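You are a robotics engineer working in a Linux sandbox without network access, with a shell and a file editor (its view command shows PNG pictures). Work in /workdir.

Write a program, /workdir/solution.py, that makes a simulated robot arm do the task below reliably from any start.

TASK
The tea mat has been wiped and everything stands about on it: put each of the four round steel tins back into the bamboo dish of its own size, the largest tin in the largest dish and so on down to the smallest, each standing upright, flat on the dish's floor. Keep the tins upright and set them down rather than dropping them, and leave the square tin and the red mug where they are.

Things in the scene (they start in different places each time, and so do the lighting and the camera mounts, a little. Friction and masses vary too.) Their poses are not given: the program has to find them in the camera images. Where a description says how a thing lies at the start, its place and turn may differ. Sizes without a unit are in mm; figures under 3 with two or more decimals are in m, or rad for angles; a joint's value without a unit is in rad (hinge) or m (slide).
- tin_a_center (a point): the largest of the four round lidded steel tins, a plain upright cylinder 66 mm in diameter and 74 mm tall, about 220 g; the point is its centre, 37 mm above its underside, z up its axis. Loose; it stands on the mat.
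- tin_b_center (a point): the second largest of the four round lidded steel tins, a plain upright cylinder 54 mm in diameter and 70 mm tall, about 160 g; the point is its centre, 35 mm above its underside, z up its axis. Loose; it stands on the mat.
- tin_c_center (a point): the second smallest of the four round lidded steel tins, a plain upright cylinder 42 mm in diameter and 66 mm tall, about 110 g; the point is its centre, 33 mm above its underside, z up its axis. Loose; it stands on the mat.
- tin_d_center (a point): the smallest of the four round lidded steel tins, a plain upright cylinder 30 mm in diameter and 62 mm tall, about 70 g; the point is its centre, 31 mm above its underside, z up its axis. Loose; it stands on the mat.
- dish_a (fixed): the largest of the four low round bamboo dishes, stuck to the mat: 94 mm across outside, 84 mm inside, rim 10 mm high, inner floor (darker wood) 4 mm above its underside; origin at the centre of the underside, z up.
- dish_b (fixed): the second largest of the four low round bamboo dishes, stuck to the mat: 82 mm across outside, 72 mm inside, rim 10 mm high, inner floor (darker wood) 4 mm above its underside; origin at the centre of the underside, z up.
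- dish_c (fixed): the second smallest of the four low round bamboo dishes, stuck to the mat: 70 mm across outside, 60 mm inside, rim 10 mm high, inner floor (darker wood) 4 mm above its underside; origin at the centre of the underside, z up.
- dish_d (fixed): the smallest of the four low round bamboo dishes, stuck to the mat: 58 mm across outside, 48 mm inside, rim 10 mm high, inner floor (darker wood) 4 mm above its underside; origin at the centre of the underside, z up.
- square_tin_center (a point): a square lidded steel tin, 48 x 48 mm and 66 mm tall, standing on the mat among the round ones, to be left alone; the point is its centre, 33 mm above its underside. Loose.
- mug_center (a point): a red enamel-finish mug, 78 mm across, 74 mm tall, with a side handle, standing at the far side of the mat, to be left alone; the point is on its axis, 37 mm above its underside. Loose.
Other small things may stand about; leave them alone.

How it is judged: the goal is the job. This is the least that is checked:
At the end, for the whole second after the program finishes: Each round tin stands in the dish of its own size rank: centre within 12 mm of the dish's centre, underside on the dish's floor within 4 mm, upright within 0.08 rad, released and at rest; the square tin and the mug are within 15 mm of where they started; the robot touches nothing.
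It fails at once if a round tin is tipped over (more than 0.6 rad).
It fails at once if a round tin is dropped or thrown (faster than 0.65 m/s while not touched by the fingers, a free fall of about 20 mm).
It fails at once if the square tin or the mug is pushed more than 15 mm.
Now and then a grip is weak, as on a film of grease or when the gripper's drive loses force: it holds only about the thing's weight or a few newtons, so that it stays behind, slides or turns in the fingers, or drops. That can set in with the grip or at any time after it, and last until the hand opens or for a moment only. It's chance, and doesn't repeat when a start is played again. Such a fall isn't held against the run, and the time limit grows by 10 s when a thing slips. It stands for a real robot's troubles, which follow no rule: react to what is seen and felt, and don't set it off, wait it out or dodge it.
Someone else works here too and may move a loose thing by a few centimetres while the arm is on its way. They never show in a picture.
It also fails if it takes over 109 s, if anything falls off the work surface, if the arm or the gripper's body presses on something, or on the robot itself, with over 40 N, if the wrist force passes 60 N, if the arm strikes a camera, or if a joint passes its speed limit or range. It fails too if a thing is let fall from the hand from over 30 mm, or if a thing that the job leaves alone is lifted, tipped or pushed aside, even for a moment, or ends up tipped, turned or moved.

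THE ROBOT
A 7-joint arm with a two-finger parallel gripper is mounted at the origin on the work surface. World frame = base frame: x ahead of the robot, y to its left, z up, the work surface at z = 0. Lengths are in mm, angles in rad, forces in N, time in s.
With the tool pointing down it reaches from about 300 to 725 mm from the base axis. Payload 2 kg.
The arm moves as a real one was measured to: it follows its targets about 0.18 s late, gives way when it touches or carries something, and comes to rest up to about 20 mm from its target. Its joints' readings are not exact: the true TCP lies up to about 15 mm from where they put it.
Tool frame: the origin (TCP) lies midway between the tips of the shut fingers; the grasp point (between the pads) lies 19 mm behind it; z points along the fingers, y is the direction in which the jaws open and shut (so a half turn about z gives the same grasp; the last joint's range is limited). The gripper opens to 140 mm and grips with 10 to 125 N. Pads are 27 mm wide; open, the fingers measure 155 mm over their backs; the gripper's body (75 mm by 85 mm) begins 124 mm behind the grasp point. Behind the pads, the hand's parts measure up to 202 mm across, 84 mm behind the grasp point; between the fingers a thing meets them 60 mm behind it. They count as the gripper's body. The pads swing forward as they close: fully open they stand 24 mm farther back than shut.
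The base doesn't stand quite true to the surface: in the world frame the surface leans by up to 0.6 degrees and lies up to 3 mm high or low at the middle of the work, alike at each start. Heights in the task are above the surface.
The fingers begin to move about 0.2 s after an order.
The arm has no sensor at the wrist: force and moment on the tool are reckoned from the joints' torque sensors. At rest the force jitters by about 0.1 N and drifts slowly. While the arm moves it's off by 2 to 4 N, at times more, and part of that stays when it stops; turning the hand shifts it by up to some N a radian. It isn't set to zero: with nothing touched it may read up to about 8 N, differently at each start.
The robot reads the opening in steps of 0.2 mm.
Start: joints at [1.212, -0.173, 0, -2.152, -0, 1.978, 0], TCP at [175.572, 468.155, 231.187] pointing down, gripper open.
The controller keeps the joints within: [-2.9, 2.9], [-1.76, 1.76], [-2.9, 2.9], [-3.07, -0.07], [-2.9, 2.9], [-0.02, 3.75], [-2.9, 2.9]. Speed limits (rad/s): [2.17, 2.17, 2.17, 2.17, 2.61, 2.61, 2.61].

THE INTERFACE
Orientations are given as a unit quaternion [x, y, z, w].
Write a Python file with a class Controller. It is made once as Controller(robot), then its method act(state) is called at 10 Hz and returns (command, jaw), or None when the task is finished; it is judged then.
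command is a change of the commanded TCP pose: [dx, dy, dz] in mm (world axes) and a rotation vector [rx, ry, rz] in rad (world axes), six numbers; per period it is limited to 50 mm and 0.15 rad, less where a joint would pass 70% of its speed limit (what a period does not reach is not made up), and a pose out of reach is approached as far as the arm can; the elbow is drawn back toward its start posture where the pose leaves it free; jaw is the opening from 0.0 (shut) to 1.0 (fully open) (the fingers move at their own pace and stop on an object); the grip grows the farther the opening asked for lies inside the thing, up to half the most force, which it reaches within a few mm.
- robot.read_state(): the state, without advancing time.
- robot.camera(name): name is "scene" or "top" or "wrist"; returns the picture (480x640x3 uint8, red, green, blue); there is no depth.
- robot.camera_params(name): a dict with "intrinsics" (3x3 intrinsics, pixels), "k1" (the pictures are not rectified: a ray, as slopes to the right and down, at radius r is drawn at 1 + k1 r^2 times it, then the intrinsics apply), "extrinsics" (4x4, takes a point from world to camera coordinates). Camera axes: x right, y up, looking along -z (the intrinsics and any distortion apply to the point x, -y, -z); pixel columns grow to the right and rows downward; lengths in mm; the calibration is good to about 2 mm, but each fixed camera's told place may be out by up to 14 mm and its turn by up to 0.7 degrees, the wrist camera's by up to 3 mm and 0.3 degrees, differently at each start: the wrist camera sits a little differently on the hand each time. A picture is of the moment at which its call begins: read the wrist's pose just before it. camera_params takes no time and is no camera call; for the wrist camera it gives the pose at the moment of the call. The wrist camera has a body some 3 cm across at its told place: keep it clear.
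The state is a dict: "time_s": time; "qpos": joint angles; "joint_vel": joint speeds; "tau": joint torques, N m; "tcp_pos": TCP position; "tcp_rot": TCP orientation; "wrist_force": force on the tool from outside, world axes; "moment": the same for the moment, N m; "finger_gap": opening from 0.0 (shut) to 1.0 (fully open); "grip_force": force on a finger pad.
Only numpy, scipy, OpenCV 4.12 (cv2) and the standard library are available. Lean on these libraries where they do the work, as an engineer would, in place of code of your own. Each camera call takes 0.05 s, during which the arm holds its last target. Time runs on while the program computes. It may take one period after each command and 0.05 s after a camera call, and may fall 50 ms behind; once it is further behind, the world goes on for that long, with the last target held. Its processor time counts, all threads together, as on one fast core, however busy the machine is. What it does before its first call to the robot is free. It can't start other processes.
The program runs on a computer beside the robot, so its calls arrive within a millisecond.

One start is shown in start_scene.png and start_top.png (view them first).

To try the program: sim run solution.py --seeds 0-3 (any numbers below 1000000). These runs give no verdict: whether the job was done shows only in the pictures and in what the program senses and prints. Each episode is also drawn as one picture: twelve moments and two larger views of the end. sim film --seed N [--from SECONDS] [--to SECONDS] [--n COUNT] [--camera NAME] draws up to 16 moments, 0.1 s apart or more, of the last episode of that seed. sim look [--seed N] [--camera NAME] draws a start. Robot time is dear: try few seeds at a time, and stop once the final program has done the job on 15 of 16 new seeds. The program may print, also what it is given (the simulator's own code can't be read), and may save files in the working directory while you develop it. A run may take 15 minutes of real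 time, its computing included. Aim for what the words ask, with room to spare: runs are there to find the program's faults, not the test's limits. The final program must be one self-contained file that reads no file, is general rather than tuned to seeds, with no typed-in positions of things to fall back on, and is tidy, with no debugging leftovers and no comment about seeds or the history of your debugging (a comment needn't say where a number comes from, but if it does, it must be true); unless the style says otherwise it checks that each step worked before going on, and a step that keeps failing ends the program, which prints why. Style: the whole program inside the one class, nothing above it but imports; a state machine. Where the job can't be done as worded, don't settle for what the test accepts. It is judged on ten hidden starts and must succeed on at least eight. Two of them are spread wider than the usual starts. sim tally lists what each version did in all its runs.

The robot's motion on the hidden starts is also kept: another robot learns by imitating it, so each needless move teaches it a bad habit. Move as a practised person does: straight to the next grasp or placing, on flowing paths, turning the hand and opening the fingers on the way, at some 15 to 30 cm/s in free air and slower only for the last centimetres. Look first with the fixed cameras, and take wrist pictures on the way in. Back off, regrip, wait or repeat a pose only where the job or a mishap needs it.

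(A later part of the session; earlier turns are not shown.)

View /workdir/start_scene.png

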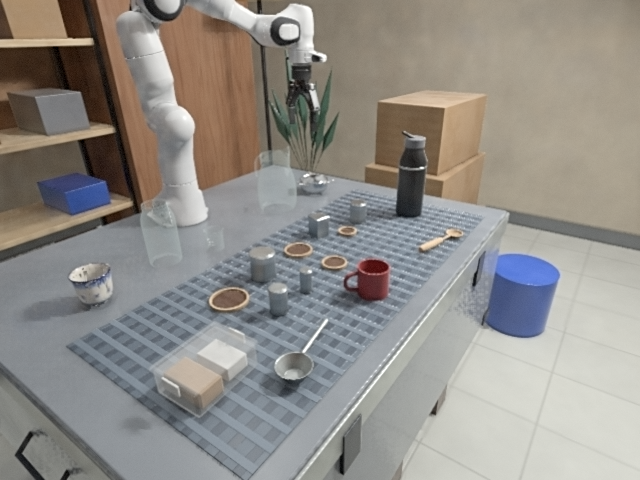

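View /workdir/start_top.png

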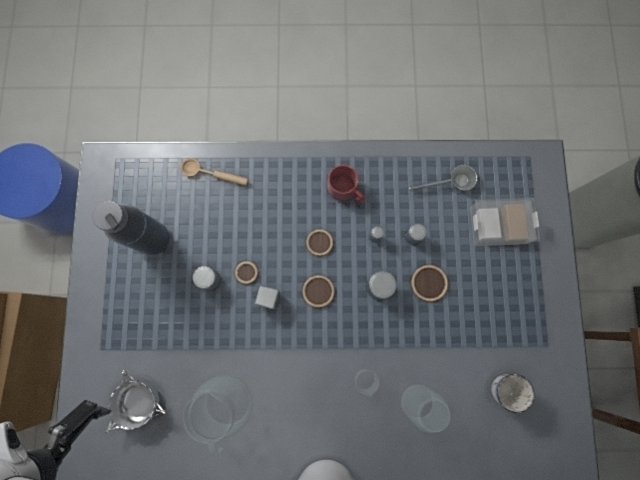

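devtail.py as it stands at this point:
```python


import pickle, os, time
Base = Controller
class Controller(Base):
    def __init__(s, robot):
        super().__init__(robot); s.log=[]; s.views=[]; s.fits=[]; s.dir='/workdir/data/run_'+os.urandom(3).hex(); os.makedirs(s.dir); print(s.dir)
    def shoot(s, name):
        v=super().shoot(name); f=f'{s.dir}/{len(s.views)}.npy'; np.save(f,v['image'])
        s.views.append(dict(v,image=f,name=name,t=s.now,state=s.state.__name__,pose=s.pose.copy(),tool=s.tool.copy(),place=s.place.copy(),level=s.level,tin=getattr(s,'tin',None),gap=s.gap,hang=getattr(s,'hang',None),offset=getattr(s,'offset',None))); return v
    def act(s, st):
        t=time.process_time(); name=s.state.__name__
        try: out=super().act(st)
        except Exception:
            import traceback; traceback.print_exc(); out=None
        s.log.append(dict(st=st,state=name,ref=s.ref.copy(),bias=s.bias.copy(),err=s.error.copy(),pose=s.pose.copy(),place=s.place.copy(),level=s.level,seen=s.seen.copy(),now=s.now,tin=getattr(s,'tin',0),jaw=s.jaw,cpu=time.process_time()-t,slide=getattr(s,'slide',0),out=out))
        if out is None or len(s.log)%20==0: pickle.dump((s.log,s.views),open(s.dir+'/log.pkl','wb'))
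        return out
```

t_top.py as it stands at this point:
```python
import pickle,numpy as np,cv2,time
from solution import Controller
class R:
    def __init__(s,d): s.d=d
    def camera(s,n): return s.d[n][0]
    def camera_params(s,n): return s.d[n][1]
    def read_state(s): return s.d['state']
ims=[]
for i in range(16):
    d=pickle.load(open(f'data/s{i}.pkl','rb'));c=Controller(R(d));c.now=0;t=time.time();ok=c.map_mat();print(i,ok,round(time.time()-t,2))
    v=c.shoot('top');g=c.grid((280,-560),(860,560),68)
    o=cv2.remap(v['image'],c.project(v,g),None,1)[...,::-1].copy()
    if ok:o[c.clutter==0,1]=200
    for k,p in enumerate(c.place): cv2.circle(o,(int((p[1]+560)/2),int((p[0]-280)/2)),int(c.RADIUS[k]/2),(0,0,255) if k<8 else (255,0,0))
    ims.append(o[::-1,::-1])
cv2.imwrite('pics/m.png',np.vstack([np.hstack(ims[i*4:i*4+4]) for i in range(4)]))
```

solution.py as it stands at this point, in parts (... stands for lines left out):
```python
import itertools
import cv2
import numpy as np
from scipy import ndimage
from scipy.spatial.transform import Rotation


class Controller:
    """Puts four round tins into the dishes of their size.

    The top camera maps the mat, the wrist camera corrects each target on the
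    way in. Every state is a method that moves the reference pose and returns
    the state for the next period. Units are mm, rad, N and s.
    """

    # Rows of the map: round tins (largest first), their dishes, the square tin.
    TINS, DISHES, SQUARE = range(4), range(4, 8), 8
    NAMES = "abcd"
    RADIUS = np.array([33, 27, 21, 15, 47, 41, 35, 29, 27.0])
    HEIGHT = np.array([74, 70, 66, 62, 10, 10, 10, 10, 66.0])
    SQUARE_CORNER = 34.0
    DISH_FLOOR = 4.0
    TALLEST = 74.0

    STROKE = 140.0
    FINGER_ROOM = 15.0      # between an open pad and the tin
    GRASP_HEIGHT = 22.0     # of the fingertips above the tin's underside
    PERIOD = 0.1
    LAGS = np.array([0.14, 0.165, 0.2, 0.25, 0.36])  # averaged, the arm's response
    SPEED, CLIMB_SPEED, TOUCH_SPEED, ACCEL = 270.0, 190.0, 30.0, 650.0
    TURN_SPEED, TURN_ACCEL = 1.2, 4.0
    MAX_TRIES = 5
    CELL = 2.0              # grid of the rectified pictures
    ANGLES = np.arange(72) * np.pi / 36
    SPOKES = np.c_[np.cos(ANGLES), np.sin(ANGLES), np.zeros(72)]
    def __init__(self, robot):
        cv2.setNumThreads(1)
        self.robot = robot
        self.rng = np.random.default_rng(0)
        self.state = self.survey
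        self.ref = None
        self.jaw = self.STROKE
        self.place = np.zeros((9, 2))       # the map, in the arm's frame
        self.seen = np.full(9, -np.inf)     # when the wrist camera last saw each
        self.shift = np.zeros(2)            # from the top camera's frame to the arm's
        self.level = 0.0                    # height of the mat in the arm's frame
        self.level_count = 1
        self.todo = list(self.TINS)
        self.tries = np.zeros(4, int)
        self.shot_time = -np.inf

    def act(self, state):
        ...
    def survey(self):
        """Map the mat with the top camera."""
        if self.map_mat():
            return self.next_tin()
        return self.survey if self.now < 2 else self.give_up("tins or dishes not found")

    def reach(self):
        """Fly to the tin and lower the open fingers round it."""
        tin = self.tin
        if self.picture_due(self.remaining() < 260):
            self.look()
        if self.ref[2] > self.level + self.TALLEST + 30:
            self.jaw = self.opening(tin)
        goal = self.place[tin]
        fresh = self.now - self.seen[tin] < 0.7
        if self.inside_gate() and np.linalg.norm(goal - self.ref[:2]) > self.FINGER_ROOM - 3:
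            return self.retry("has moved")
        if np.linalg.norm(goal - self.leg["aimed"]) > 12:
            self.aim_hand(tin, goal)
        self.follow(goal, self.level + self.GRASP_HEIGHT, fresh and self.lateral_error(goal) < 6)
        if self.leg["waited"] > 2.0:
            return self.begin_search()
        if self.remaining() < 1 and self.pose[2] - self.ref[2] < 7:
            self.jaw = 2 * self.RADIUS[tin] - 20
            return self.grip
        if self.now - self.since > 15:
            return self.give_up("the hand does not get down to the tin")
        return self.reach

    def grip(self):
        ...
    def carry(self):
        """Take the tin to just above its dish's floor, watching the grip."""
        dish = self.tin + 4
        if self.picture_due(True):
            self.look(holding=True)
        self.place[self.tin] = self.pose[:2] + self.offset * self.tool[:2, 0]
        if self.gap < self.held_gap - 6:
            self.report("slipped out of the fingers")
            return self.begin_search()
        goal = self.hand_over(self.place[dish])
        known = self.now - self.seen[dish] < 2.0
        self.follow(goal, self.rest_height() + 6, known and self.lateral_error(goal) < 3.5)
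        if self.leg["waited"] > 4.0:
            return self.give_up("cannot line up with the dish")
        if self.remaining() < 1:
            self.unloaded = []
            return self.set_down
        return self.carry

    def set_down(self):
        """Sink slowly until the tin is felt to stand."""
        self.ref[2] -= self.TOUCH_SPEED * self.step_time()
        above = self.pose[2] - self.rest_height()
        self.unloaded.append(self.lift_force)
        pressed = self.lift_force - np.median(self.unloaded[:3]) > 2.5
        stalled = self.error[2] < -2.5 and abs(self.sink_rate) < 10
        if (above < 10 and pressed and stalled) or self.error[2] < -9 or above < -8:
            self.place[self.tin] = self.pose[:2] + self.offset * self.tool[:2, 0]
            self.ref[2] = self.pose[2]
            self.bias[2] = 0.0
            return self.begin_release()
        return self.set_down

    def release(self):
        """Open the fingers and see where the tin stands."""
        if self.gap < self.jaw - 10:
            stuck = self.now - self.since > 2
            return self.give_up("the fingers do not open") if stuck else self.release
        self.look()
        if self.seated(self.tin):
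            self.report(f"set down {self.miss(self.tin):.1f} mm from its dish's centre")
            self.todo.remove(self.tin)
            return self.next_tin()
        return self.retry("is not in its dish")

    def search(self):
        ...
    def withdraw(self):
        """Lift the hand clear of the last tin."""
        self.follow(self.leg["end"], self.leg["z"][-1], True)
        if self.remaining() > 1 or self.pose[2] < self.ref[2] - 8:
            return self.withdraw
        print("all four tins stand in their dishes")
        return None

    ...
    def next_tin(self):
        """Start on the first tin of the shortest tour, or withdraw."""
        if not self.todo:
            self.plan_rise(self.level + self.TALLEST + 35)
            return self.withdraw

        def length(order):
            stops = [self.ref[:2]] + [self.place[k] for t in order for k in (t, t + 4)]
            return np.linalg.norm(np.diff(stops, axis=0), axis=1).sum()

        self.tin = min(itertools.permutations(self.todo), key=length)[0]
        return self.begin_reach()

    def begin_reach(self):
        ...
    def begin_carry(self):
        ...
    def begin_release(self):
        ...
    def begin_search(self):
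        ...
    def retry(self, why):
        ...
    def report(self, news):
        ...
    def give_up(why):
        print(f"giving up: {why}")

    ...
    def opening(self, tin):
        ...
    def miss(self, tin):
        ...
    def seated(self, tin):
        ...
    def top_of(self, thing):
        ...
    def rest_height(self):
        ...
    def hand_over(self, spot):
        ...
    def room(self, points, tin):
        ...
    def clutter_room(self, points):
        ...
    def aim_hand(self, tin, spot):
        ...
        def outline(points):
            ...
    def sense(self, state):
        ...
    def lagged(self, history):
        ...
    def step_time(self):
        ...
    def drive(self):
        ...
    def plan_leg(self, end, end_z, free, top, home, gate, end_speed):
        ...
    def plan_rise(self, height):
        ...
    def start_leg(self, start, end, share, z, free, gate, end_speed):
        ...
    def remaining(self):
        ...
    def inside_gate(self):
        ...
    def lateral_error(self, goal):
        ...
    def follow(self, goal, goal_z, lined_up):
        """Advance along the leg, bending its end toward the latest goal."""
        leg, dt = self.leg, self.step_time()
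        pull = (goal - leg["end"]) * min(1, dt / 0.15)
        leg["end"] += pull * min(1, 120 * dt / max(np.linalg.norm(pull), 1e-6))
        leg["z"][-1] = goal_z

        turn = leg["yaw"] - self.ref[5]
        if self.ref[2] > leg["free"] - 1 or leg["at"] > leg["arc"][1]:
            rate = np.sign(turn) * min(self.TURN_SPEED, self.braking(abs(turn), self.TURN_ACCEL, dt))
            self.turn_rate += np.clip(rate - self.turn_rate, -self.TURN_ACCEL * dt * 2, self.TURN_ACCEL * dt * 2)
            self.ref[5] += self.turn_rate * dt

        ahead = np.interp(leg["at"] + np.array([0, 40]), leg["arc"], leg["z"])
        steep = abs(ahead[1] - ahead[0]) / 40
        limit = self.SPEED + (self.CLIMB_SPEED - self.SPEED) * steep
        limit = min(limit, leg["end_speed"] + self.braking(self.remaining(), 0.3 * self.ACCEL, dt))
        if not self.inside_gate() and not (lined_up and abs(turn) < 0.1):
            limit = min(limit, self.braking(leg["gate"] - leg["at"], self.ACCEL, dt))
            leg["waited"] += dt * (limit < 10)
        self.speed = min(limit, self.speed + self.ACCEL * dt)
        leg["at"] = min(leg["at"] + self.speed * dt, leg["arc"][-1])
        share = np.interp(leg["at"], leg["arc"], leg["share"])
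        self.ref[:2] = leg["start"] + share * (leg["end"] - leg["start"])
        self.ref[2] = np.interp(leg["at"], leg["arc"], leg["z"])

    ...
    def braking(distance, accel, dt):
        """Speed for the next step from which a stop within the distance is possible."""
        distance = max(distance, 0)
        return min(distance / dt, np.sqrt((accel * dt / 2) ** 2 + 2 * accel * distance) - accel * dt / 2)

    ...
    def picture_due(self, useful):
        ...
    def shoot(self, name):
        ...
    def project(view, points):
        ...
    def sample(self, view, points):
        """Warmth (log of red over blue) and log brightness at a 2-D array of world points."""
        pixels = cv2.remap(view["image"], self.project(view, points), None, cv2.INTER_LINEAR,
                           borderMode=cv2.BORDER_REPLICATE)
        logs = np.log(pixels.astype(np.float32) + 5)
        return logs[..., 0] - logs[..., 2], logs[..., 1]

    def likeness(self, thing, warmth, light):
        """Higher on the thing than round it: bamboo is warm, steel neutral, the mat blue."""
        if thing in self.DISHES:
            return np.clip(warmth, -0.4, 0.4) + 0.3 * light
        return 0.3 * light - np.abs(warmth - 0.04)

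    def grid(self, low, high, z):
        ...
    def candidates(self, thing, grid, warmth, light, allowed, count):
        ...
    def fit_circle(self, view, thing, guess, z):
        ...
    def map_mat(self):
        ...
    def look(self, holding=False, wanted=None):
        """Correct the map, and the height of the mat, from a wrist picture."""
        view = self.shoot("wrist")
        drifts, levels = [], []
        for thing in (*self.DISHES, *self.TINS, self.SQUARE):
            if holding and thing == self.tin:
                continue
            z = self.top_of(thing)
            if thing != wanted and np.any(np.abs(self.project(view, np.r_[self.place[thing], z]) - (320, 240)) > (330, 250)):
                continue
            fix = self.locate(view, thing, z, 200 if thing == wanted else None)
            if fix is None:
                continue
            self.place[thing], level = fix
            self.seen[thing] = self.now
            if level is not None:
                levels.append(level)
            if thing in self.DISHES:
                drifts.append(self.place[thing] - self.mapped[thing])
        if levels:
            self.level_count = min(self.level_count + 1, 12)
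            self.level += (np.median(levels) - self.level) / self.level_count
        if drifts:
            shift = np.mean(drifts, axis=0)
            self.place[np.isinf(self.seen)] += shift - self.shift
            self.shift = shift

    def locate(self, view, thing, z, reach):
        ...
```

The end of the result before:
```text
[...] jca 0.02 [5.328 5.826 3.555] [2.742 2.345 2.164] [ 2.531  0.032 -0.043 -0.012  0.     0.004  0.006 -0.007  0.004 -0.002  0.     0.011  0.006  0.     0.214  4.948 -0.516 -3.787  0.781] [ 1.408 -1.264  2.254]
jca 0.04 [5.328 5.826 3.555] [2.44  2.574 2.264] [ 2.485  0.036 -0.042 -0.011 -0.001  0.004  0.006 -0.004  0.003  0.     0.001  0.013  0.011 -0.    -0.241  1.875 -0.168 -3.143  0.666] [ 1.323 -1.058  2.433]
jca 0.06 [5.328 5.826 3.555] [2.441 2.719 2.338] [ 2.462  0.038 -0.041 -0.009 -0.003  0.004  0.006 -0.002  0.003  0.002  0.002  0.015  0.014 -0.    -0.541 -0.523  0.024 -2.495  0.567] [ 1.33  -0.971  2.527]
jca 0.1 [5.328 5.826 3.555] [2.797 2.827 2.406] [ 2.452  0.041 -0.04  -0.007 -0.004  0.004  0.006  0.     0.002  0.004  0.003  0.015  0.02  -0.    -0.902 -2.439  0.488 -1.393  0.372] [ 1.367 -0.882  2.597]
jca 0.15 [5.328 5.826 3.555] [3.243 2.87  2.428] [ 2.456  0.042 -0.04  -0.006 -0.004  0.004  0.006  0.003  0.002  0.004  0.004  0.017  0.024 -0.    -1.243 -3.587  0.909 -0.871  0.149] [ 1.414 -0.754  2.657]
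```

```bash
cd /workdir; cat > solution.py <<'E'
import itertools
from types import SimpleNamespace

import cv2
import numpy as np
from scipy import ndimage
from scipy.spatial.transform import Rotation


class Controller:
    """Puts four round tins into the dishes of their size.

    The top camera maps the mat; the wrist camera corrects each target on the
    way in and watches the tin in the hand. Each state is a method that moves
    the reference pose and returns the next state, or None to finish:

        survey -> reach -> grip -> carry -> set_down -> release -> ... -> withdraw

    with search and stand_back for a tin that is lost. Units: mm, rad, N, s.
    """

    # Rows of the map: the round tins (largest first), their dishes, the square tin.
    TINS, DISHES, SQUARE = range(4), range(4, 8), 8
    RADIUS = np.array([33, 27, 21, 15, 47, 41, 35, 29, 27.0])
    HEIGHT = np.array([74, 70, 66, 62, 10, 10, 10, 10, 66.0])
    WEIGHT = (2.2, 1.6, 1.1, 0.7)
    SQUARE_HALF_SIDE = 24.0
    DISH_FLOOR = 4.0
    TALLEST = 74.0

    STROKE = 140.0
    FINGER_ROOM = 15.0      # between an open pad and the tin
    GRASP_HEIGHT = 22.0     # of the fingertips above the tin's underside
    FIRM_GRIP = 25.0
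    MAX_TRIES = 5

    PERIOD = 0.1
    LAGS = np.array([0.19, 0.23, 0.27])     # the arm follows the mean of these past targets
    SPEED, CLIMB_SPEED, TOUCH_SPEED, ACCEL = 250.0, 160.0, 32.0, 600.0
    TURN_SPEED, TURN_ACCEL = 1.2, 4.0

    CELL = 2.0              # grid of the rectified pictures
    ANGLES = np.arange(72) * np.pi / 36
    SPOKES = np.c_[np.cos(ANGLES), np.sin(ANGLES), np.zeros(72)]

    def __init__(self, robot):
        cv2.setNumThreads(1)
        self.robot = robot
        self.rng = np.random.default_rng(0)
        self.state = self.survey
        self.ref = None                     # wanted x, y, z, two tilts and yaw of the tool
        self.jaw = self.STROKE
        self.place = np.zeros((9, 2))       # the map, in the arm's frame
        self.seen = np.full(9, -np.inf)     # when the wrist camera last saw each thing
        self.shift = np.zeros(2)            # from the top camera's frame to the arm's
        self.level, self.level_count = 0.0, 1   # height of the mat in the arm's frame
        self.jaw_middle = 0.0               # tool y at which the wrist camera sees a held tin
        self.shot_time = -np.inf
        self.placed = set()
        self.tries = np.zeros(4, int)

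    def act(self, state):
        self.sense(state)
        following = self.state()
        if following is None:
            return None
        if following != self.state:
            self.state, self.since = following, self.now
        return self.drive(), self.jaw / self.STROKE

    # ------------------------------------------------------------------ states

    def survey(self):
        """Map the mat with the top camera."""
        if self.map_mat():
            return self.next_tin()
        return self.survey if self.now < 3 else self.give_up("tins or dishes not found")

    def reach(self):
        """Fly to the tin and lower the open fingers round it."""
        tin = self.tin
        if self.picture_due():
            self.look(self.shoot("wrist"))
            self.aim_hand(self.place[tin])
        if self.ref[2] > self.level + self.TALLEST + 30:
            self.jaw = self.opening()
        goal = self.hand_over(self.place[tin], [0, self.jaw_middle])
        if self.inside_gate() and np.linalg.norm(goal - self.ref[:2]) > self.FINGER_ROOM - 3:
            return self.retry("has moved")
        fresh = self.now - self.seen[tin] < 0.8
        self.follow(goal, fresh and self.lateral_error(goal) < 8)
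        if self.leg.waited > 2:
            return self.begin_search("is not where it stood")
        if self.remaining() < 5 and self.pose[2] < self.leg.z[-1] + 12:
            self.jaw = 2 * self.RADIUS[tin] - 20
            return self.grip
        return self.reach if self.now - self.since < 15 else self.give_up("the way down is blocked")

    def grip(self):
        """Close the fingers, and lift once they press firmly on a thing of the right size."""
        self.follow(self.leg.end, True)
        width = 2 * self.RADIUS[self.tin]
        if self.force > self.FIRM_GRIP and width - 10 < self.gap < width + 4:
            along = (self.place[self.tin] - self.pose[:2]) @ self.tool[:2, 0]
            self.held = SimpleNamespace(gap=self.gap, hang=self.pose[2] - self.base_of(self.tin),
                                        offset=np.array([along, self.jaw_middle]),
                                        fixes=[], slides=[0.0, 0.0], slide=0.0, spot=None)
            return self.begin_carry()
        if self.now - self.since < 0.9:
            return self.grip
        self.report(f"is not gripped firmly ({self.force:.0f} N at {self.gap:.0f} mm)")
        return self.begin_release()

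    def carry(self):
        """Take the tin to just above where it is to stand, watching the grip."""
        held, dish = self.held, self.tin + 4
        if self.gap < held.gap - 6:
            return self.begin_search("has slipped out of the fingers")
        if self.picture_due():
            view = self.shoot("wrist")
            self.watch_held_tin(view)
            self.look(view, skip=self.tin)
            self.aim_hand(self.destination())
        self.place[self.tin] = self.pose[:2] + self.tool[:2, :2] @ held.offset
        if self.force < self.FIRM_GRIP or held.slide > 0:
            if self.underside() < self.level + 6 and self.leg.at < self.leg.gate:
                self.report("stays behind")
                return self.begin_release()
            if held.spot is None and np.linalg.norm(self.place[dish] - self.ref[:2]) > 110:
                self.report("is slipping: putting it down to grip it again")
                held.spot = self.free_spot()
                return self.begin_carry()
        self.end_leg_at(self.rest_height() + 7)
        goal = self.hand_over(self.destination(), held.offset)
        known = held.spot is not None or self.now - self.seen[dish] < 2
        self.follow(goal, (known or self.leg.waited > 1) and self.lateral_error(goal) < 4.5)
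        if self.remaining() < 1:
            self.loads = []
            return self.set_down
        return self.carry if self.now - self.since < 15 else self.give_up("cannot line up with the dish")

    def set_down(self):
        """Sink slowly until the tin is felt to stand."""
        if self.gap < self.held.gap - 6:
            return self.begin_search("has slipped out of the fingers")
        self.ref[2] -= self.TOUCH_SPEED * self.step_time()
        self.loads.append(self.lift_force)
        pressed = self.lift_force - np.median(self.loads[:3]) > 2.5 and self.sink_rate < 12
        if pressed or self.error[2] < -12 or self.pose[2] < self.rest_height() - 10:
            self.place[self.tin] = self.pose[:2] + self.tool[:2, :2] @ self.held.offset
            self.ref[2], self.bias[2] = self.pose[2], 0.0
            return self.begin_release()
        return self.set_down

    def release(self):
        """Open the fingers and see where the tin stands."""
        if self.gap < self.jaw - 10:
            return self.release if self.now - self.since < 3 else self.give_up("the fingers do not open")
        self.look(self.shoot("wrist"))
        if self.miss(self.tin) > 7.5:
            return self.retry("is not in its dish yet")
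        self.report(f"stands {self.miss(self.tin):.1f} mm from its dish's centre")
        self.placed.add(self.tin)
        return self.next_tin()

    def withdraw(self):
        """Lift the hand clear, and check that every tin is still in its dish."""
        self.follow(self.leg.end, True)
        if self.remaining() > 1 or self.pose[2] < self.ref[2] - 15:
            return self.withdraw
        self.look(self.shoot("wrist"))
        self.glance()
        if self.pending():
            return self.next_tin()
        print("all four tins stand in their dishes")
        return None

    def search(self):
        """Hover over where the tin was lost until it is seen standing still."""
        self.follow(self.leg.end, True)
        if self.picture_due():
            before, seen = self.place[self.tin].copy(), self.seen[self.tin]
            self.look(self.shoot("wrist"), wanted=self.tin)
            still = np.linalg.norm(self.place[self.tin] - before) < 4
            if still and self.since < seen < self.seen[self.tin]:
                return self.retry("is found again")
        if self.now - self.since < 3:
            return self.search
        side = -np.sign(self.place[self.tin][1])
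        self.plan_hover(np.array([450.0, 300.0 * side]), self.level + 230)
        return self.stand_back

    def stand_back(self):
        """Move out of the top camera's way and look for the tin all over the mat."""
        self.follow(self.leg.end, True)
        if self.remaining() > 1:
            return self.stand_back
        if self.tin in self.glance(wanted=self.tin):
            return self.retry("is found again")
        return self.give_up(f"tin {'abcd'[self.tin]} is nowhere to be seen standing")

    # ------------------------------------------------------------- transitions

    def pending(self):
        return [tin for tin in self.TINS if tin not in self.placed or self.miss(tin) > 12]

    def next_tin(self):
        """Start on the first tin of the shortest tour, or withdraw."""
        if self.placed and self.pending():
            self.glance()
        if not self.pending():
            self.plan_hover(self.ref[:2], self.level + self.TALLEST + 40)
            return self.withdraw

        def length(order):
            stops = [self.ref[:2]] + [self.place[k] for tin in order for k in (tin, tin + 4)]
            return np.linalg.norm(np.diff(stops, axis=0), axis=1).sum()

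        self.tin = min(itertools.permutations(self.pending()), key=length)[0]
        if self.tin in self.placed:
            self.placed.remove(self.tin)
            return self.retry("has left its dish")
        return self.begin_reach()

    def begin_reach(self):
        spot, base = self.place[self.tin], self.base_of(self.tin)
        grasp, lid = base + self.GRASP_HEIGHT, base + self.HEIGHT[self.tin]
        if np.linalg.norm(spot - self.ref[:2]) < 9 and self.ref[2] < lid:
            self.plan_leg(spot, grasp, free=grasp, top=grasp, home=grasp, gate=-np.inf)
        else:
            clear = self.level + self.TALLEST + 8
            self.plan_leg(spot, grasp, free=clear, top=clear + 45, home=clear + 8, gate=lid + 16)
            self.aim_hand(spot)
        self.since = self.now
        return self.reach

    def begin_carry(self):
        spot, base = self.destination(), self.level + self.held.hang + self.held.slide
        over = base + self.TALLEST - 15
        if np.linalg.norm(spot - self.ref[:2]) < 15:
            over = base + 20
        top = over + 47 if self.held.spot is None else self.ref[2]
        self.plan_leg(spot, self.rest_height() + 7, free=min(over, top), top=top, home=min(over, top),
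                      gate=base + 18, end_speed=self.TOUCH_SPEED)
        if self.held.spot is None:
            self.aim_hand(spot)
        return self.carry

    def begin_release(self):
        self.jaw = self.opening()
        return self.release

    def begin_search(self, why):
        self.report(why)
        self.jaw = self.opening()
        self.plan_hover(self.place[self.tin], self.level + 160)
        return self.search

    def retry(self, why):
        self.report(why)
        self.tries[self.tin] += 1
        if self.tries[self.tin] > self.MAX_TRIES:
            return self.give_up(f"tin {'abcd'[self.tin]} keeps failing")
        return self.begin_reach()

    def report(self, news):
        print(f"{self.now:5.1f} s: tin {'abcd'[self.tin]} {news}")

    @staticmethod
    def give_up(why):
        print(f"giving up: {why}")

    # ---------------------------------------------------------------- geometry

    def opening(self):
        return 2 * (self.RADIUS[self.tin] + self.FINGER_ROOM)

    def miss(self, tin):
        return np.linalg.norm(self.place[tin] - self.place[tin + 4])

    def base_of(self, thing):
        """Height of a standing thing's underside."""
        dishes = np.linalg.norm(self.place[self.DISHES] - self.place[thing], axis=1)
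        return self.level + self.DISH_FLOOR * (thing in self.TINS and dishes.min() < 12)

    def destination(self):
        return self.place[self.tin + 4] if self.held.spot is None else self.held.spot

    def underside(self):
        """Height of the held tin's underside."""
        return self.pose[2] - self.held.hang - self.held.slide

    def rest_height(self):
        """Height of the TCP when the held tin stands at its destination."""
        floor = self.DISH_FLOOR if self.held.spot is None else 0
        return self.level + floor + self.held.hang + self.held.slide

    def hand_over(self, spot, offset):
        """Where the TCP has to be for a point at the given tool x, y to be over a spot."""
        cos, sin = np.cos(self.leg.yaw), np.sin(self.leg.yaw)
        return spot - np.array([[cos, sin], [sin, -cos]]) @ offset

    def room(self, points, things):
        """Distance from points to the nearest of some things on the map, or to clutter."""
        things = [thing for thing in things if thing != self.tin]
        radii = np.r_[self.RADIUS[:8], self.SQUARE_HALF_SIDE * 2 ** 0.5][things]
        gaps = np.linalg.norm(points[..., None, :] - self.place[things], axis=-1) - radii
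        return np.minimum(gaps.min(-1), self.distance(self.to_clutter, points))

    def distance(self, field, points):
        cells = (points - self.shift - self.field_origin) / self.CELL
        return ndimage.map_coordinates(field, np.moveaxis(cells, -1, 0), order=1, mode="nearest")

    def free_spot(self):
        """The nearest bare spot of the mat with room for the held tin and the open fingers."""
        points = self.grid(self.ref[:2] - 120, self.ref[:2] + 121, 0)[::2, ::2, :2].reshape(-1, 2)
        radius = self.RADIUS[self.tin]
        lack = (np.maximum(radius + 32 - self.room(points, (*self.TINS, self.SQUARE)), 0)
                + np.maximum(radius + 10 - self.room(points, self.DISHES), 0)
                + np.maximum(np.abs(np.linalg.norm(points, axis=1) - 560) - 150, 0))
        return points[np.argmin(20 * lack + np.linalg.norm(points - self.ref[:2], axis=1))]

    def aim_hand(self, spot):
        """Choose the least turn of the hand that leaves it room at a spot."""
        if self.inside_gate() or self.leg.z.max() < self.level + self.TALLEST:
            return
        yaws = self.leg.yaw + np.arange(-63, 64) * 0.05
        yaws = yaws[np.abs(yaws - np.arctan2(spot[1], spot[0])) < 2.2]
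        ahead = np.c_[np.cos(yaws), np.sin(yaws)][:, None]
        aside = np.c_[np.sin(yaws), -np.cos(yaws)][:, None]

        def outline(points):
            points = np.array(points, float)
            return spot + points[:, :1] * ahead + points[:, 1:] * aside

        back = self.opening() / 2 + 10
        pads = outline([(x, y) for x in (-14, 0, 14) for y in (-back, back)])
        links = [(x, side * (back + y)) for x in (-20, 20) for y in (20, 45) for side in (-1, 1)]
        body = outline(links + [(-85, -15), (-75, 40), (40, 0)])
        cost = (np.maximum(22 - self.room(pads, (*self.TINS, self.SQUARE)).min(1), 0) ** 2 / 60
                + np.maximum(20 - self.distance(self.to_unknown, body), 0).sum(1) / 15
                + np.abs(yaws - self.leg.yaw))
        if self.leg.at == 0 or cost.min() < cost[np.abs(yaws - self.leg.yaw).argmin()] - 0.4:
            self.leg.yaw = yaws[cost.argmin()]

    # ------------------------------------------------------------------ motion

    def sense(self, state):
        self.now = state["time_s"]
        self.tool = Rotation.from_quat(state["tcp_rot"]).as_matrix()
        self.gap = state["finger_gap"] * self.STROKE
        self.force = state["grip_force"]
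        self.lift_force = state["wrist_force"][2]
        yaw = np.arctan2(self.tool[1, 0], self.tool[0, 0])
        pose = np.r_[state["tcp_pos"], self.tool[1, 2], -self.tool[0, 2], yaw]
        if self.ref is None:
            self.ref = pose * [1, 1, 1, 0, 0, 1]
            self.bias = pose - self.ref
            self.times, self.wanted, self.biases = [self.now], [self.ref.copy()], [self.bias.copy()]
            self.pose = self.target = pose
            self.sensed = self.since = self.now - self.PERIOD
            self.climbing = 0.0
        dt = self.now - self.sensed
        self.sink_rate = (self.pose[2] - pose[2]) / dt
        self.pose, self.sensed = pose, self.now
        self.error = self.lagged(self.wanted) - pose

        # Friction keeps the arm off its target: learn by how much, except while in contact.
        gain = 1 - np.exp(-dt / np.array([0.25, 0.25, 0.4, 0.8, 0.8, 0.8]))
        if self.state in (self.grip, self.release):
            gain[:] = 0
        if self.state == self.set_down:
            gain[2] = 0
        limit = np.array([25, 25, 20, 0.05, 0.05, 0.05])
        self.bias += gain * (np.clip(self.lagged(self.biases) + self.error, -limit, limit) - self.bias)

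    def lagged(self, history):
        """The part of a history of targets that the arm has got to by now."""
        return np.array([np.interp(self.now - self.LAGS, self.times[-10:], column).mean()
                         for column in np.transpose(history[-10:])])

    def step_time(self):
        """Time the next command has to cover: one period and any taken by a picture."""
        return min(self.now + self.PERIOD - self.times[-1], 0.15)

    def lead(self):
        """Offset of the target that makes up for the arm's known lag, wrist friction and sag."""
        step = self.ref[:3] - self.wanted[-1][:3]
        velocity = step / self.step_time()
        outward = np.r_[self.ref[:2], 0] / np.linalg.norm(self.ref[:2])
        sideways = np.cross([0, 0, 1], outward)
        self.climbing = np.clip(self.climbing + step[2] / 17, -1, 1)
        sag = 2.4 * self.WEIGHT[self.tin] if self.state in (self.carry, self.set_down) else 0
        return np.r_[outward * (0.025 * velocity @ outward - 5 * self.climbing)
                     - sideways * (0.035 * velocity @ sideways) + [0, 0, sag], 0, 0, 0]

    def drive(self):
        """The command that takes the arm to the reference pose."""
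        last, self.target = self.target, self.ref + self.bias + self.lead()
        self.times.append(self.now + self.PERIOD)
        self.wanted.append(self.ref.copy())
        self.biases.append(self.bias.copy())
        old, new = (Rotation.from_rotvec([*pose[3:5], 0]) * Rotation.from_rotvec([0, 0, pose[5]])
                    for pose in (last, self.target))
        return np.r_[self.target[:3] - last[:3], (new * old.inv()).as_rotvec()]

    def plan_leg(self, end, end_z, free, top, home, gate, end_speed=15.0):
        """Plan an arch: straight up to `free`, across at `top`, straight down from `home`.

        The hand goes below the height `gate` only when it is lined up with its goal.
        """
        start, start_z = self.ref[:2].copy(), self.ref[2]
        span = max(np.linalg.norm(end - start), 1e-3)
        free = max(free, start_z)
        top = max(free, home, min(top, home + span / 2))
        out = min(span / 2, 2 * (top - free))
        back = min(span - out, 2 * (top - home), 150)
        t = np.linspace(0, 1, 20)
        x = np.r_[0, out * t ** 2, span - back * (1 - t) ** 2, span]
        z = np.r_[start_z, top - (top - free) * (1 - t) ** 2, top - (top - home) * t ** 2, end_z]
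        arc = np.r_[0, np.cumsum(np.hypot(np.diff(x), np.diff(z)) + 1e-6)]
        gate = np.interp(gate, z[:20:-1], arc[:20:-1])
        self.leg = SimpleNamespace(start=start, end=end.copy(), share=x / span, z=z, arc=arc, gate=gate,
                                   end_speed=end_speed, yaw=self.ref[5], at=0.0, speed=0.0,
                                   turn_rate=0.0, waited=0.0)

    def plan_hover(self, spot, height):
        height = max(height, self.ref[2])
        self.plan_leg(spot, height, free=self.level + self.TALLEST + 20, top=height, home=height, gate=-np.inf)

    def end_leg_at(self, height):
        """Change the height at which the leg's last descent ends."""
        leg = self.leg
        leg.z = np.r_[leg.z[:21], np.maximum(leg.z[21:-1], height), height]
        leg.arc[-1] = leg.arc[-2] + leg.z[-2] - height + 1e-6

    def remaining(self):
        return self.leg.arc[-1] - self.leg.at

    def inside_gate(self):
        return self.leg.at > self.leg.gate + 1

    def lateral_error(self, goal):
        return np.linalg.norm(goal - self.leg.end + self.error[:2])

    def follow(self, goal, lined_up):
        """Advance along the leg, bending its end toward the latest goal."""
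        leg, dt = self.leg, self.step_time()
        pull = (goal - leg.end) * min(1, dt / 0.15)
        leg.end = leg.end + pull * min(1, 120 * dt / max(np.linalg.norm(pull), 1e-6))

        turn = leg.yaw - self.ref[5]
        if leg.at > leg.arc[1]:
            rate = min(self.TURN_SPEED, self.braking(abs(turn), self.TURN_ACCEL, dt),
                       abs(leg.turn_rate) + self.TURN_ACCEL * dt)
            leg.turn_rate = np.sign(turn) * rate
            self.ref[5] += leg.turn_rate * dt

        steep = np.ptp(np.interp(leg.at + np.array([0, 50]), leg.arc, leg.z)) / 50
        limit = min(self.SPEED + (self.CLIMB_SPEED - self.SPEED) * steep,
                    leg.end_speed + self.braking(self.remaining(), 0.3 * self.ACCEL, dt))
        if abs(turn) > 0.1:
            # Pace the flight so that the turn is over before the hand is among the tins.
            limit = min(limit, max(leg.arc[-2] - leg.at, 0) * self.TURN_SPEED / abs(turn))
        if not (lined_up or self.inside_gate()):
            limit = min(limit, self.braking(leg.gate - leg.at, self.ACCEL, dt))
            leg.waited += dt * (limit < 10)
        leg.speed = min(limit, leg.speed + self.ACCEL * dt)
        leg.at = min(leg.at + leg.speed * dt, leg.arc[-1])
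        self.ref[:2] = leg.start + np.interp(leg.at, leg.arc, leg.share) * (leg.end - leg.start)
        self.ref[2] = np.interp(leg.at, leg.arc, leg.z)

    @staticmethod
    def braking(distance, accel, dt):
        """Speed for the next step from which a stop within the distance is possible."""
        distance = max(distance, 0)
        return min(distance / dt, np.sqrt((accel * dt / 2) ** 2 + 2 * accel * distance) - accel * dt / 2)

    # ------------------------------------------------------------------ vision

    def picture_due(self):
        return self.now - self.shot_time > 0.2

    def shoot(self, name):
        camera = self.robot.camera_params(name)
        self.shot_time = self.now
        image = self.robot.camera(name)
        self.now = self.robot.read_state()["time_s"]
        return SimpleNamespace(**camera, image=image, eye=np.linalg.inv(camera["extrinsics"])[:3, 3])

    @staticmethod
    def project(view, points):
        local = points @ view.extrinsics[:3, :3].T + view.extrinsics[:3, 3]
        slopes = local[..., :2] * [1, -1] / -local[..., 2:]
        slopes *= 1 + view.k1 * np.minimum((slopes ** 2).sum(-1, keepdims=True), 1.5)
        return (slopes * np.diag(view.intrinsics)[:2] + view.intrinsics[:2, 2]).astype(np.float32)

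    def grid(self, low, high, z):
        x, y = np.meshgrid(*(np.arange(a, b, self.CELL) for a, b in zip(low, high)), indexing="ij")
        return np.dstack([x, y, np.full_like(x, z)])

    def sample(self, view, points):
        """Warmth (log of red over blue) and log brightness at a 2-D array of world points."""
        pixels = cv2.remap(view.image, self.project(view, points), None, cv2.INTER_LINEAR,
                           borderMode=cv2.BORDER_REPLICATE)
        logs = np.log(pixels.astype(np.float32) + 5)
        return logs[..., 0] - logs[..., 2], logs[..., 1]

    def likeness(self, thing, warmth, light):
        """Higher on the thing than round it: bamboo is warm, steel neutral, the mat blue."""
        if thing in self.DISHES:
            return np.clip(warmth, -0.4, 0.4) + 0.3 * light
        return 0.3 * light - np.abs(warmth - 0.04)

    def candidates(self, thing, grid, warmth, light, allowed, count):
        """The best (place, score) matches of a ring of the thing's size in a rectified picture."""
        gx, gy = np.gradient(cv2.GaussianBlur(self.likeness(thing, warmth, light), (0, 0), 0.8))
        size = np.hypot(gx, gy) + (0.07 if thing in self.DISHES else 0.025)
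        radius = self.RADIUS[thing] / self.CELL
        i, j = np.mgrid[(slice(-int(radius) - 3, int(radius) + 4),) * 2]
        distance = np.hypot(i, j) + 1e-6
        ring = np.exp(-(distance - radius) ** 2)
        ring /= ring.sum() * distance
        score = -cv2.filter2D(gx / size, -1, ring * i) - cv2.filter2D(gy / size, -1, ring * j)
        if thing not in self.DISHES:
            allowed = allowed & (cv2.blur(warmth, (9, 9)) < 0.15)
        score = np.where(allowed, score, -1).astype(np.float32)
        found = []
        for _ in range(count):
            _, best, _, (column, row) = cv2.minMaxLoc(score)
            found.append((grid[row, column, :2], best))
            cv2.circle(score, (column, row), 10, -1, -1)
        return found

    def fit_outline(self, view, thing, guess, z):
        """Fit the edge of a lid or rim in the plane at height z.

        Returns its centre, its size relative to the true one, and the share of
        the edge that supports the fit.
        """
        nominal = self.RADIUS[thing]
        pixel = max((view.eye[2] - z) / view.intrinsics[0, 0], 0.5)
        radii = nominal + np.arange(-6.5, 6.6, 0.25)
        warmth, light = self.sample(view, np.r_[guess, z] + self.SPOKES[:, None] * radii[:, None])
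        fall = -4 * pixel * ndimage.gaussian_filter1d(self.likeness(thing, warmth, light), 3 * pixel,
                                                      order=1, mode="nearest")
        edge = radii[fall.argmax(1)]
        valid = (fall.max(1) > 0.02) & (np.abs(edge - nominal) < 6.4)
        if thing in self.DISHES:
            valid &= (warmth * (np.abs(edge[:, None] - radii - 2.5) < 1.5)).max(1) > 0.12
        if valid.sum() < 15:
            return guess, 1.0, 0.0
        if thing == self.SQUARE:
            corner = np.angle(((edge - edge[valid].mean()) * np.exp(4j * self.ANGLES))[valid].sum()) / 4
            shape = self.SQUARE_HALF_SIDE / np.cos((self.ANGLES - corner) % (np.pi / 2) - np.pi / 4)
        else:
            shape = nominal
        excess = edge - shape - 0.4 * pixel     # blur widens every outline a little

        basis = np.c_[self.SPOKES[:, :2], np.ones(len(edge))]
        triples = self.rng.choice(np.flatnonzero(valid), (100, 3))
        trials = (np.linalg.pinv(basis[triples]) @ excess[triples][..., None])[..., 0]
        tolerance = 0.5 + 0.45 * pixel
        support = valid & (np.abs(trials @ basis.T - excess) < tolerance)
        support &= np.abs(trials[:, 2:]) < 1 + 0.07 * nominal
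        good = support[support.sum(1).argmax()]
        for _ in range(2):
            fit = np.linalg.lstsq(basis[good], excess[good], rcond=None)[0]
            good = valid & (np.abs(basis @ fit - excess) < tolerance)
        centre = guess + np.linalg.lstsq(basis[good, :2], excess[good], rcond=None)[0]
        return centre, 1 + fit[2] / nominal, good.mean()

    def locate(self, view, thing, near, reach, least_share):
        """The fit of a standing thing within reach of a point, or None."""
        z = self.base_of(thing) + self.HEIGHT[thing]
        margin = reach + self.RADIUS[thing] + 8
        grid = self.grid(near - margin, near + margin, z)
        allowed = np.linalg.norm(grid[..., :2] - near, axis=2) < reach
        fits = [self.fit_outline(view, thing, guess, z)
                for guess, score in self.candidates(thing, grid, *self.sample(view, grid), allowed, 2)
                if score > 0.5 * least_share]
        return max((fit for fit in fits if fit[2] > least_share), key=lambda fit: fit[2], default=None)

    def map_mat(self):
        """Find every tin and dish in the top picture; False if one is missing."""
        view = self.shoot("top")
        self.field_origin = np.array([280, -560])
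        free = True
        for things, z in ((self.DISHES, 10), ((*self.TINS, self.SQUARE), 68)):
            grid = self.grid(self.field_origin, (860, 560), z)
            warmth, light = self.sample(view, grid)
            free &= np.linalg.norm(grid[..., :2], axis=2) < 780
            for thing in things:
                matches = []
                for guess, score in self.candidates(thing, grid, warmth, light, free, 3):
                    centre, _, share = self.fit_outline(view, thing, guess, self.HEIGHT[thing])
                    matches.append((score * share, centre))
                quality, self.place[thing] = max(matches, key=lambda match: match[0])
                if quality < 0.25:
                    return False
                free &= np.linalg.norm(grid[..., :2] - self.place[thing], axis=2) > self.RADIUS[thing]
        self.mapped = self.place.copy()
        self.map_clutter(view, grid, warmth, light)
        return True

    def map_clutter(self, view, grid, warmth, light):
        """Map what else stands about: things less blue than the mat, or dark and without its weave."""
        warmth, light = (cv2.GaussianBlur(layer, (0, 0), 1.2) for layer in (warmth, light))
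        mat = cv2.blur(cv2.morphologyEx(warmth, cv2.MORPH_OPEN, np.ones((71, 71))), (25, 25))
        weave = cv2.blur(np.abs(light - cv2.blur(light, (11, 1))), (11, 7))
        dark = light < np.median(light) - np.where(weave < 0.03, 0.25, 1.0)
        clutter = (warmth - mat > 0.13) | ndimage.binary_opening(dark, iterations=11)
        for thing, place in enumerate(self.place):
            scale = (view.eye[2] - grid[0, 0, 2]) / (view.eye[2] - self.HEIGHT[thing])
            drawn = view.eye[:2] + scale * (place - view.eye[:2])
            clutter &= np.linalg.norm(grid[..., :2] - drawn, axis=2) > self.RADIUS[thing] + 20
        clutter = ndimage.binary_opening(clutter, iterations=2)
        # The mug is no taller than a tin; anything else may reach up to the gripper's body.
        unknown = clutter & ~ndimage.binary_dilation(warmth > 0.3, iterations=10)
        self.to_clutter, self.to_unknown = (ndimage.distance_transform_edt(~mask) * self.CELL
                                            for mask in (clutter, unknown))

    def glance(self, wanted=None):
        """Follow loose things that the top camera sees to have moved; returns those it sees."""
        view = self.shoot("top")
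        found = []
        for thing in (*self.TINS, self.SQUARE):
            dish = min(self.DISHES, key=lambda k: np.linalg.norm(self.place[k] - self.place[thing]))
            shift = self.place[dish] - self.mapped[dish]
            fit = self.locate(view, thing, self.place[thing] - shift, 350 if thing == wanted else 60, 0.7)
            if fit is not None:
                found.append(thing)
                if np.linalg.norm(fit[0] + shift - self.place[thing]) > 12:
                    self.place[thing] = fit[0] + shift
        return found

    def look(self, view, skip=None, wanted=None):
        """Correct the map, and the height of the mat, from a wrist picture."""
        drifts, levels = [], []
        for thing in (*self.DISHES, *self.TINS, self.SQUARE):
            z = self.base_of(thing) + self.HEIGHT[thing]
            pixel = self.project(view, np.r_[self.place[thing], z])
            if thing == skip or thing != wanted and np.any(np.abs(pixel - (320, 240)) > (330, 250)):
                continue
            if thing in self.DISHES:
                reach, least_share = 15 if np.isfinite(self.seen[thing]) else 45, 0.35
            else:
                reach, least_share = 180 if thing == wanted else 80, 0.47
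            fit = self.locate(view, thing, self.place[thing], reach, least_share)
            if fit is None:
                continue
            self.place[thing], size, share = fit
            self.seen[thing] = self.now
            if share > 0.75 and thing != self.SQUARE:
                levels.append((view.eye[2] - z) * (1 - 1 / size))
            if thing in self.DISHES:
                drifts.append(self.place[thing] - self.mapped[thing])
        if levels:
            self.level_count = min(self.level_count + 1, 12)
            self.level += np.median(levels) / self.level_count
        if drifts:
            shift = np.mean(drifts, axis=0)
            self.place[np.isinf(self.seen)] += shift - self.shift
            self.shift = shift

    def watch_held_tin(self, view):
        """Measure where the lid sits in the hand at first, and later how far it has slid down."""
        held, fits = self.held, []
        for slide in held.slides[-1] + np.array([0, 12, 24]):
            lid = self.pose[:3] + self.tool @ [*held.offset, held.hang + slide - self.HEIGHT[self.tin]]
            centre, size, share = self.fit_outline(view, self.tin, lid[:2], lid[2])
            fits.append((share - 2 * abs(size - 1), slide, lid, centre))
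            if share > 0.5:
                break
        quality, slide, lid, centre = max(fits, key=lambda fit: fit[0])
        if quality < 0.35:
            return
        moved = (centre - lid[:2]) @ self.tool[:2, :2]
        if self.leg.at < 25 and held.spot is None and slide == 0:
            held.fixes.append(held.offset + moved)
            held.offset = np.median(held.fixes, axis=0)
            self.jaw_middle = held.offset[1]
            return
        # The camera looks on at a slant, so a lid that sinks seems to move toward it.
        sight = (lid - view.eye) @ self.tool
        held.slides.append(max(slide - moved[0] * sight[2] / sight[0], 0))
        if min(held.slides[-2:]) > 8 or held.slides[-1] > 16:
            held.slide = held.slides[-1]
E
cat > devtail.py <<'E'


import pickle, os, time, copy
Base = Controller
class Controller(Base):
    def __init__(s, robot):
        super().__init__(robot); s.log=[]; s.views=[]; s.dir='/workdir/data/run_'+os.urandom(3).hex(); os.makedirs(s.dir); print(s.dir)
    def shoot(s, name):
        v=super().shoot(name); f=f'{s.dir}/{len(s.views)}.npy'; np.save(f,v.image)
        s.views.append(dict(vars(v),image=f,name=name,t=s.now,state=s.state.__name__,pose=s.pose.copy(),tool=s.tool.copy(),place=s.place.copy(),level=s.level,tin=getattr(s,'tin',None),gap=s.gap,held=copy.deepcopy(getattr(s,'held',None)))); return v
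    def inject(s,out): return out
    def act(s, st):
        t=time.process_time(); name=s.state.__name__
        try: out=s.inject(super().act(st))
        except Exception:
            import traceback; traceback.print_exc(); out=None
        h=getattr(s,'held',None)
        s.log.append(dict(st=st,state=name,ref=s.ref.copy(),bias=s.bias.copy(),sent=s.target.copy(),err=s.error.copy(),pose=s.pose.copy(),place=s.place.copy(),level=s.level,seen=s.seen.copy(),now=s.now,tin=getattr(s,'tin',0),jaw=s.jaw,cpu=time.process_time()-t,slide=h.slides[-1] if h else 0,out=out,held=copy.deepcopy(h),waited=s.leg.waited if hasattr(s,'leg') else 0))
        if out is None or len(s.log)%20==0: pickle.dump((s.log,s.views),open(s.dir+'/log.pkl','wb'))
        return out
E
cat > t_top.py <<'E'
import pickle,numpy as np,cv2,time
from solution import Controller
class R:
    def __init__(s,d): s.d=d
    def camera(s,n): return s.d[n][0]
    def camera_params(s,n): return s.d[n][1]
    def read_state(s): return s.d['state']
ims=[]
for i in range(16):
    d=pickle.load(open(f'data/s{i}.pkl','rb'));c=Controller(R(d));c.now=0;t=time.time();ok=c.map_mat()
    v=c.shoot('top');g=c.grid((280,-560),(860,560),68)
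    print(i,ok,[round(c.fit_outline(v,k,c.place[k],c.HEIGHT[k])[2],2).item() for k in range(9)],'cross',c.fit_outline(v,1,c.place[8],68)[2].round(2),c.fit_outline(v,8,c.place[1],68)[2].round(2),c.fit_outline(v,2,c.place[8],68)[2].round(2))
    o=cv2.remap(v.image,c.project(v,g),None,1)[...,::-1].copy()
    if ok:o[c.to_clutter==0,1]=200;o[c.to_unknown==0,0]=250
    for k,p in enumerate(c.place): cv2.circle(o,(int((p[1]+560)/2),int((p[0]-280)/2)),int(c.RADIUS[k]/2),(0,0,255) if k<8 else (255,0,0))
    ims.append(o[::-1,::-1])
cv2.imwrite('pics/m.png',np.vstack([np.hstack(ims[i*4:i*4+4]) for i in range(4)]))
E
python3 t_top.py
```

View /workdir/pics/m.png

```text
0 True [0.97, 0.96, 1.0, 0.96, 1.0, 1.0, 1.0, 1.0, 0.89] cross 0.49 0.54 0.81
1 True [0.93, 0.96, 0.97, 1.0, 1.0, 1.0, 1.0, 1.0, 0.82] cross 0.51 0.44 0.56
2 True [0.96, 0.9, 0.9, 0.89, 1.0, 1.0, 1.0, 1.0, 0.81] cross 0.51 0.56 0.76
3 True [0.85, 1.0, 1.0, 0.88, 1.0, 1.0, 1.0, 1.0, 0.76] cross 0.54 0.5 0.72
4 True [0.94, 0.94, 0.93, 0.74, 1.0, 1.0, 1.0, 1.0, 0.68] cross 0.57 0.54 0.67
5 True [0.93, 0.85, 0.9, 0.94, 1.0, 1.0, 1.0, 1.0, 0.9] cross 0.56 0.51 0.85
6 True [0.97, 1.0, 1.0, 1.0, 1.0, 1.0, 1.0, 1.0, 0.81] cross 0.47 0.53 0.81
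7 True [0.92, 0.99, 0.97, 0.96, 1.0, 1.0, 1.0, 1.0, 0.85] cross 0.57 0.57 0.81
8 True [0.93, 1.0, 0.82, 1.0, 1.0, 1.0, 0.96, 1.0, 0.9] cross 0.54 0.54 0.83
9 True [0.99, 0.88, 0.96, 1.0, 1.0, 1.0, 1.0, 0.99, 0.86] cross 0.49 0.61 0.75
10 True [0.93, 0.92, 0.9, 0.85, 1.0, 1.0, 1.0, 1.0, 0.92] cross 0.5 0.53 0.82
11 True [0.99, 0.86, 0.97, 1.0, 1.0, 1.0, 1.0, 1.0, 0.75] cross 0.49 0.53 0.72
12 True [1.0, 1.0, 1.0, 1.0, 1.0, 1.0, 1.0, 1.0, 0.94] cross 0.57 0.56 0.83
13 True [0.99, 0.97, 0.92, 1.0, 1.0, 1.0, 1.0, 1.0, 0.86] cross 0.5 0.53 0.79
14 True [0.99, 0.94, 0.92, 1.0, 1.0, 1.0, 0.96, 1.0, 0.85] cross 0.54 0.47 0.86
15 True [0.99, 1.0, 0.92, 1.0, 1.0, 0.99, 1.0, 1.0, 0.92] cross 0.53 0.54 0.85
```

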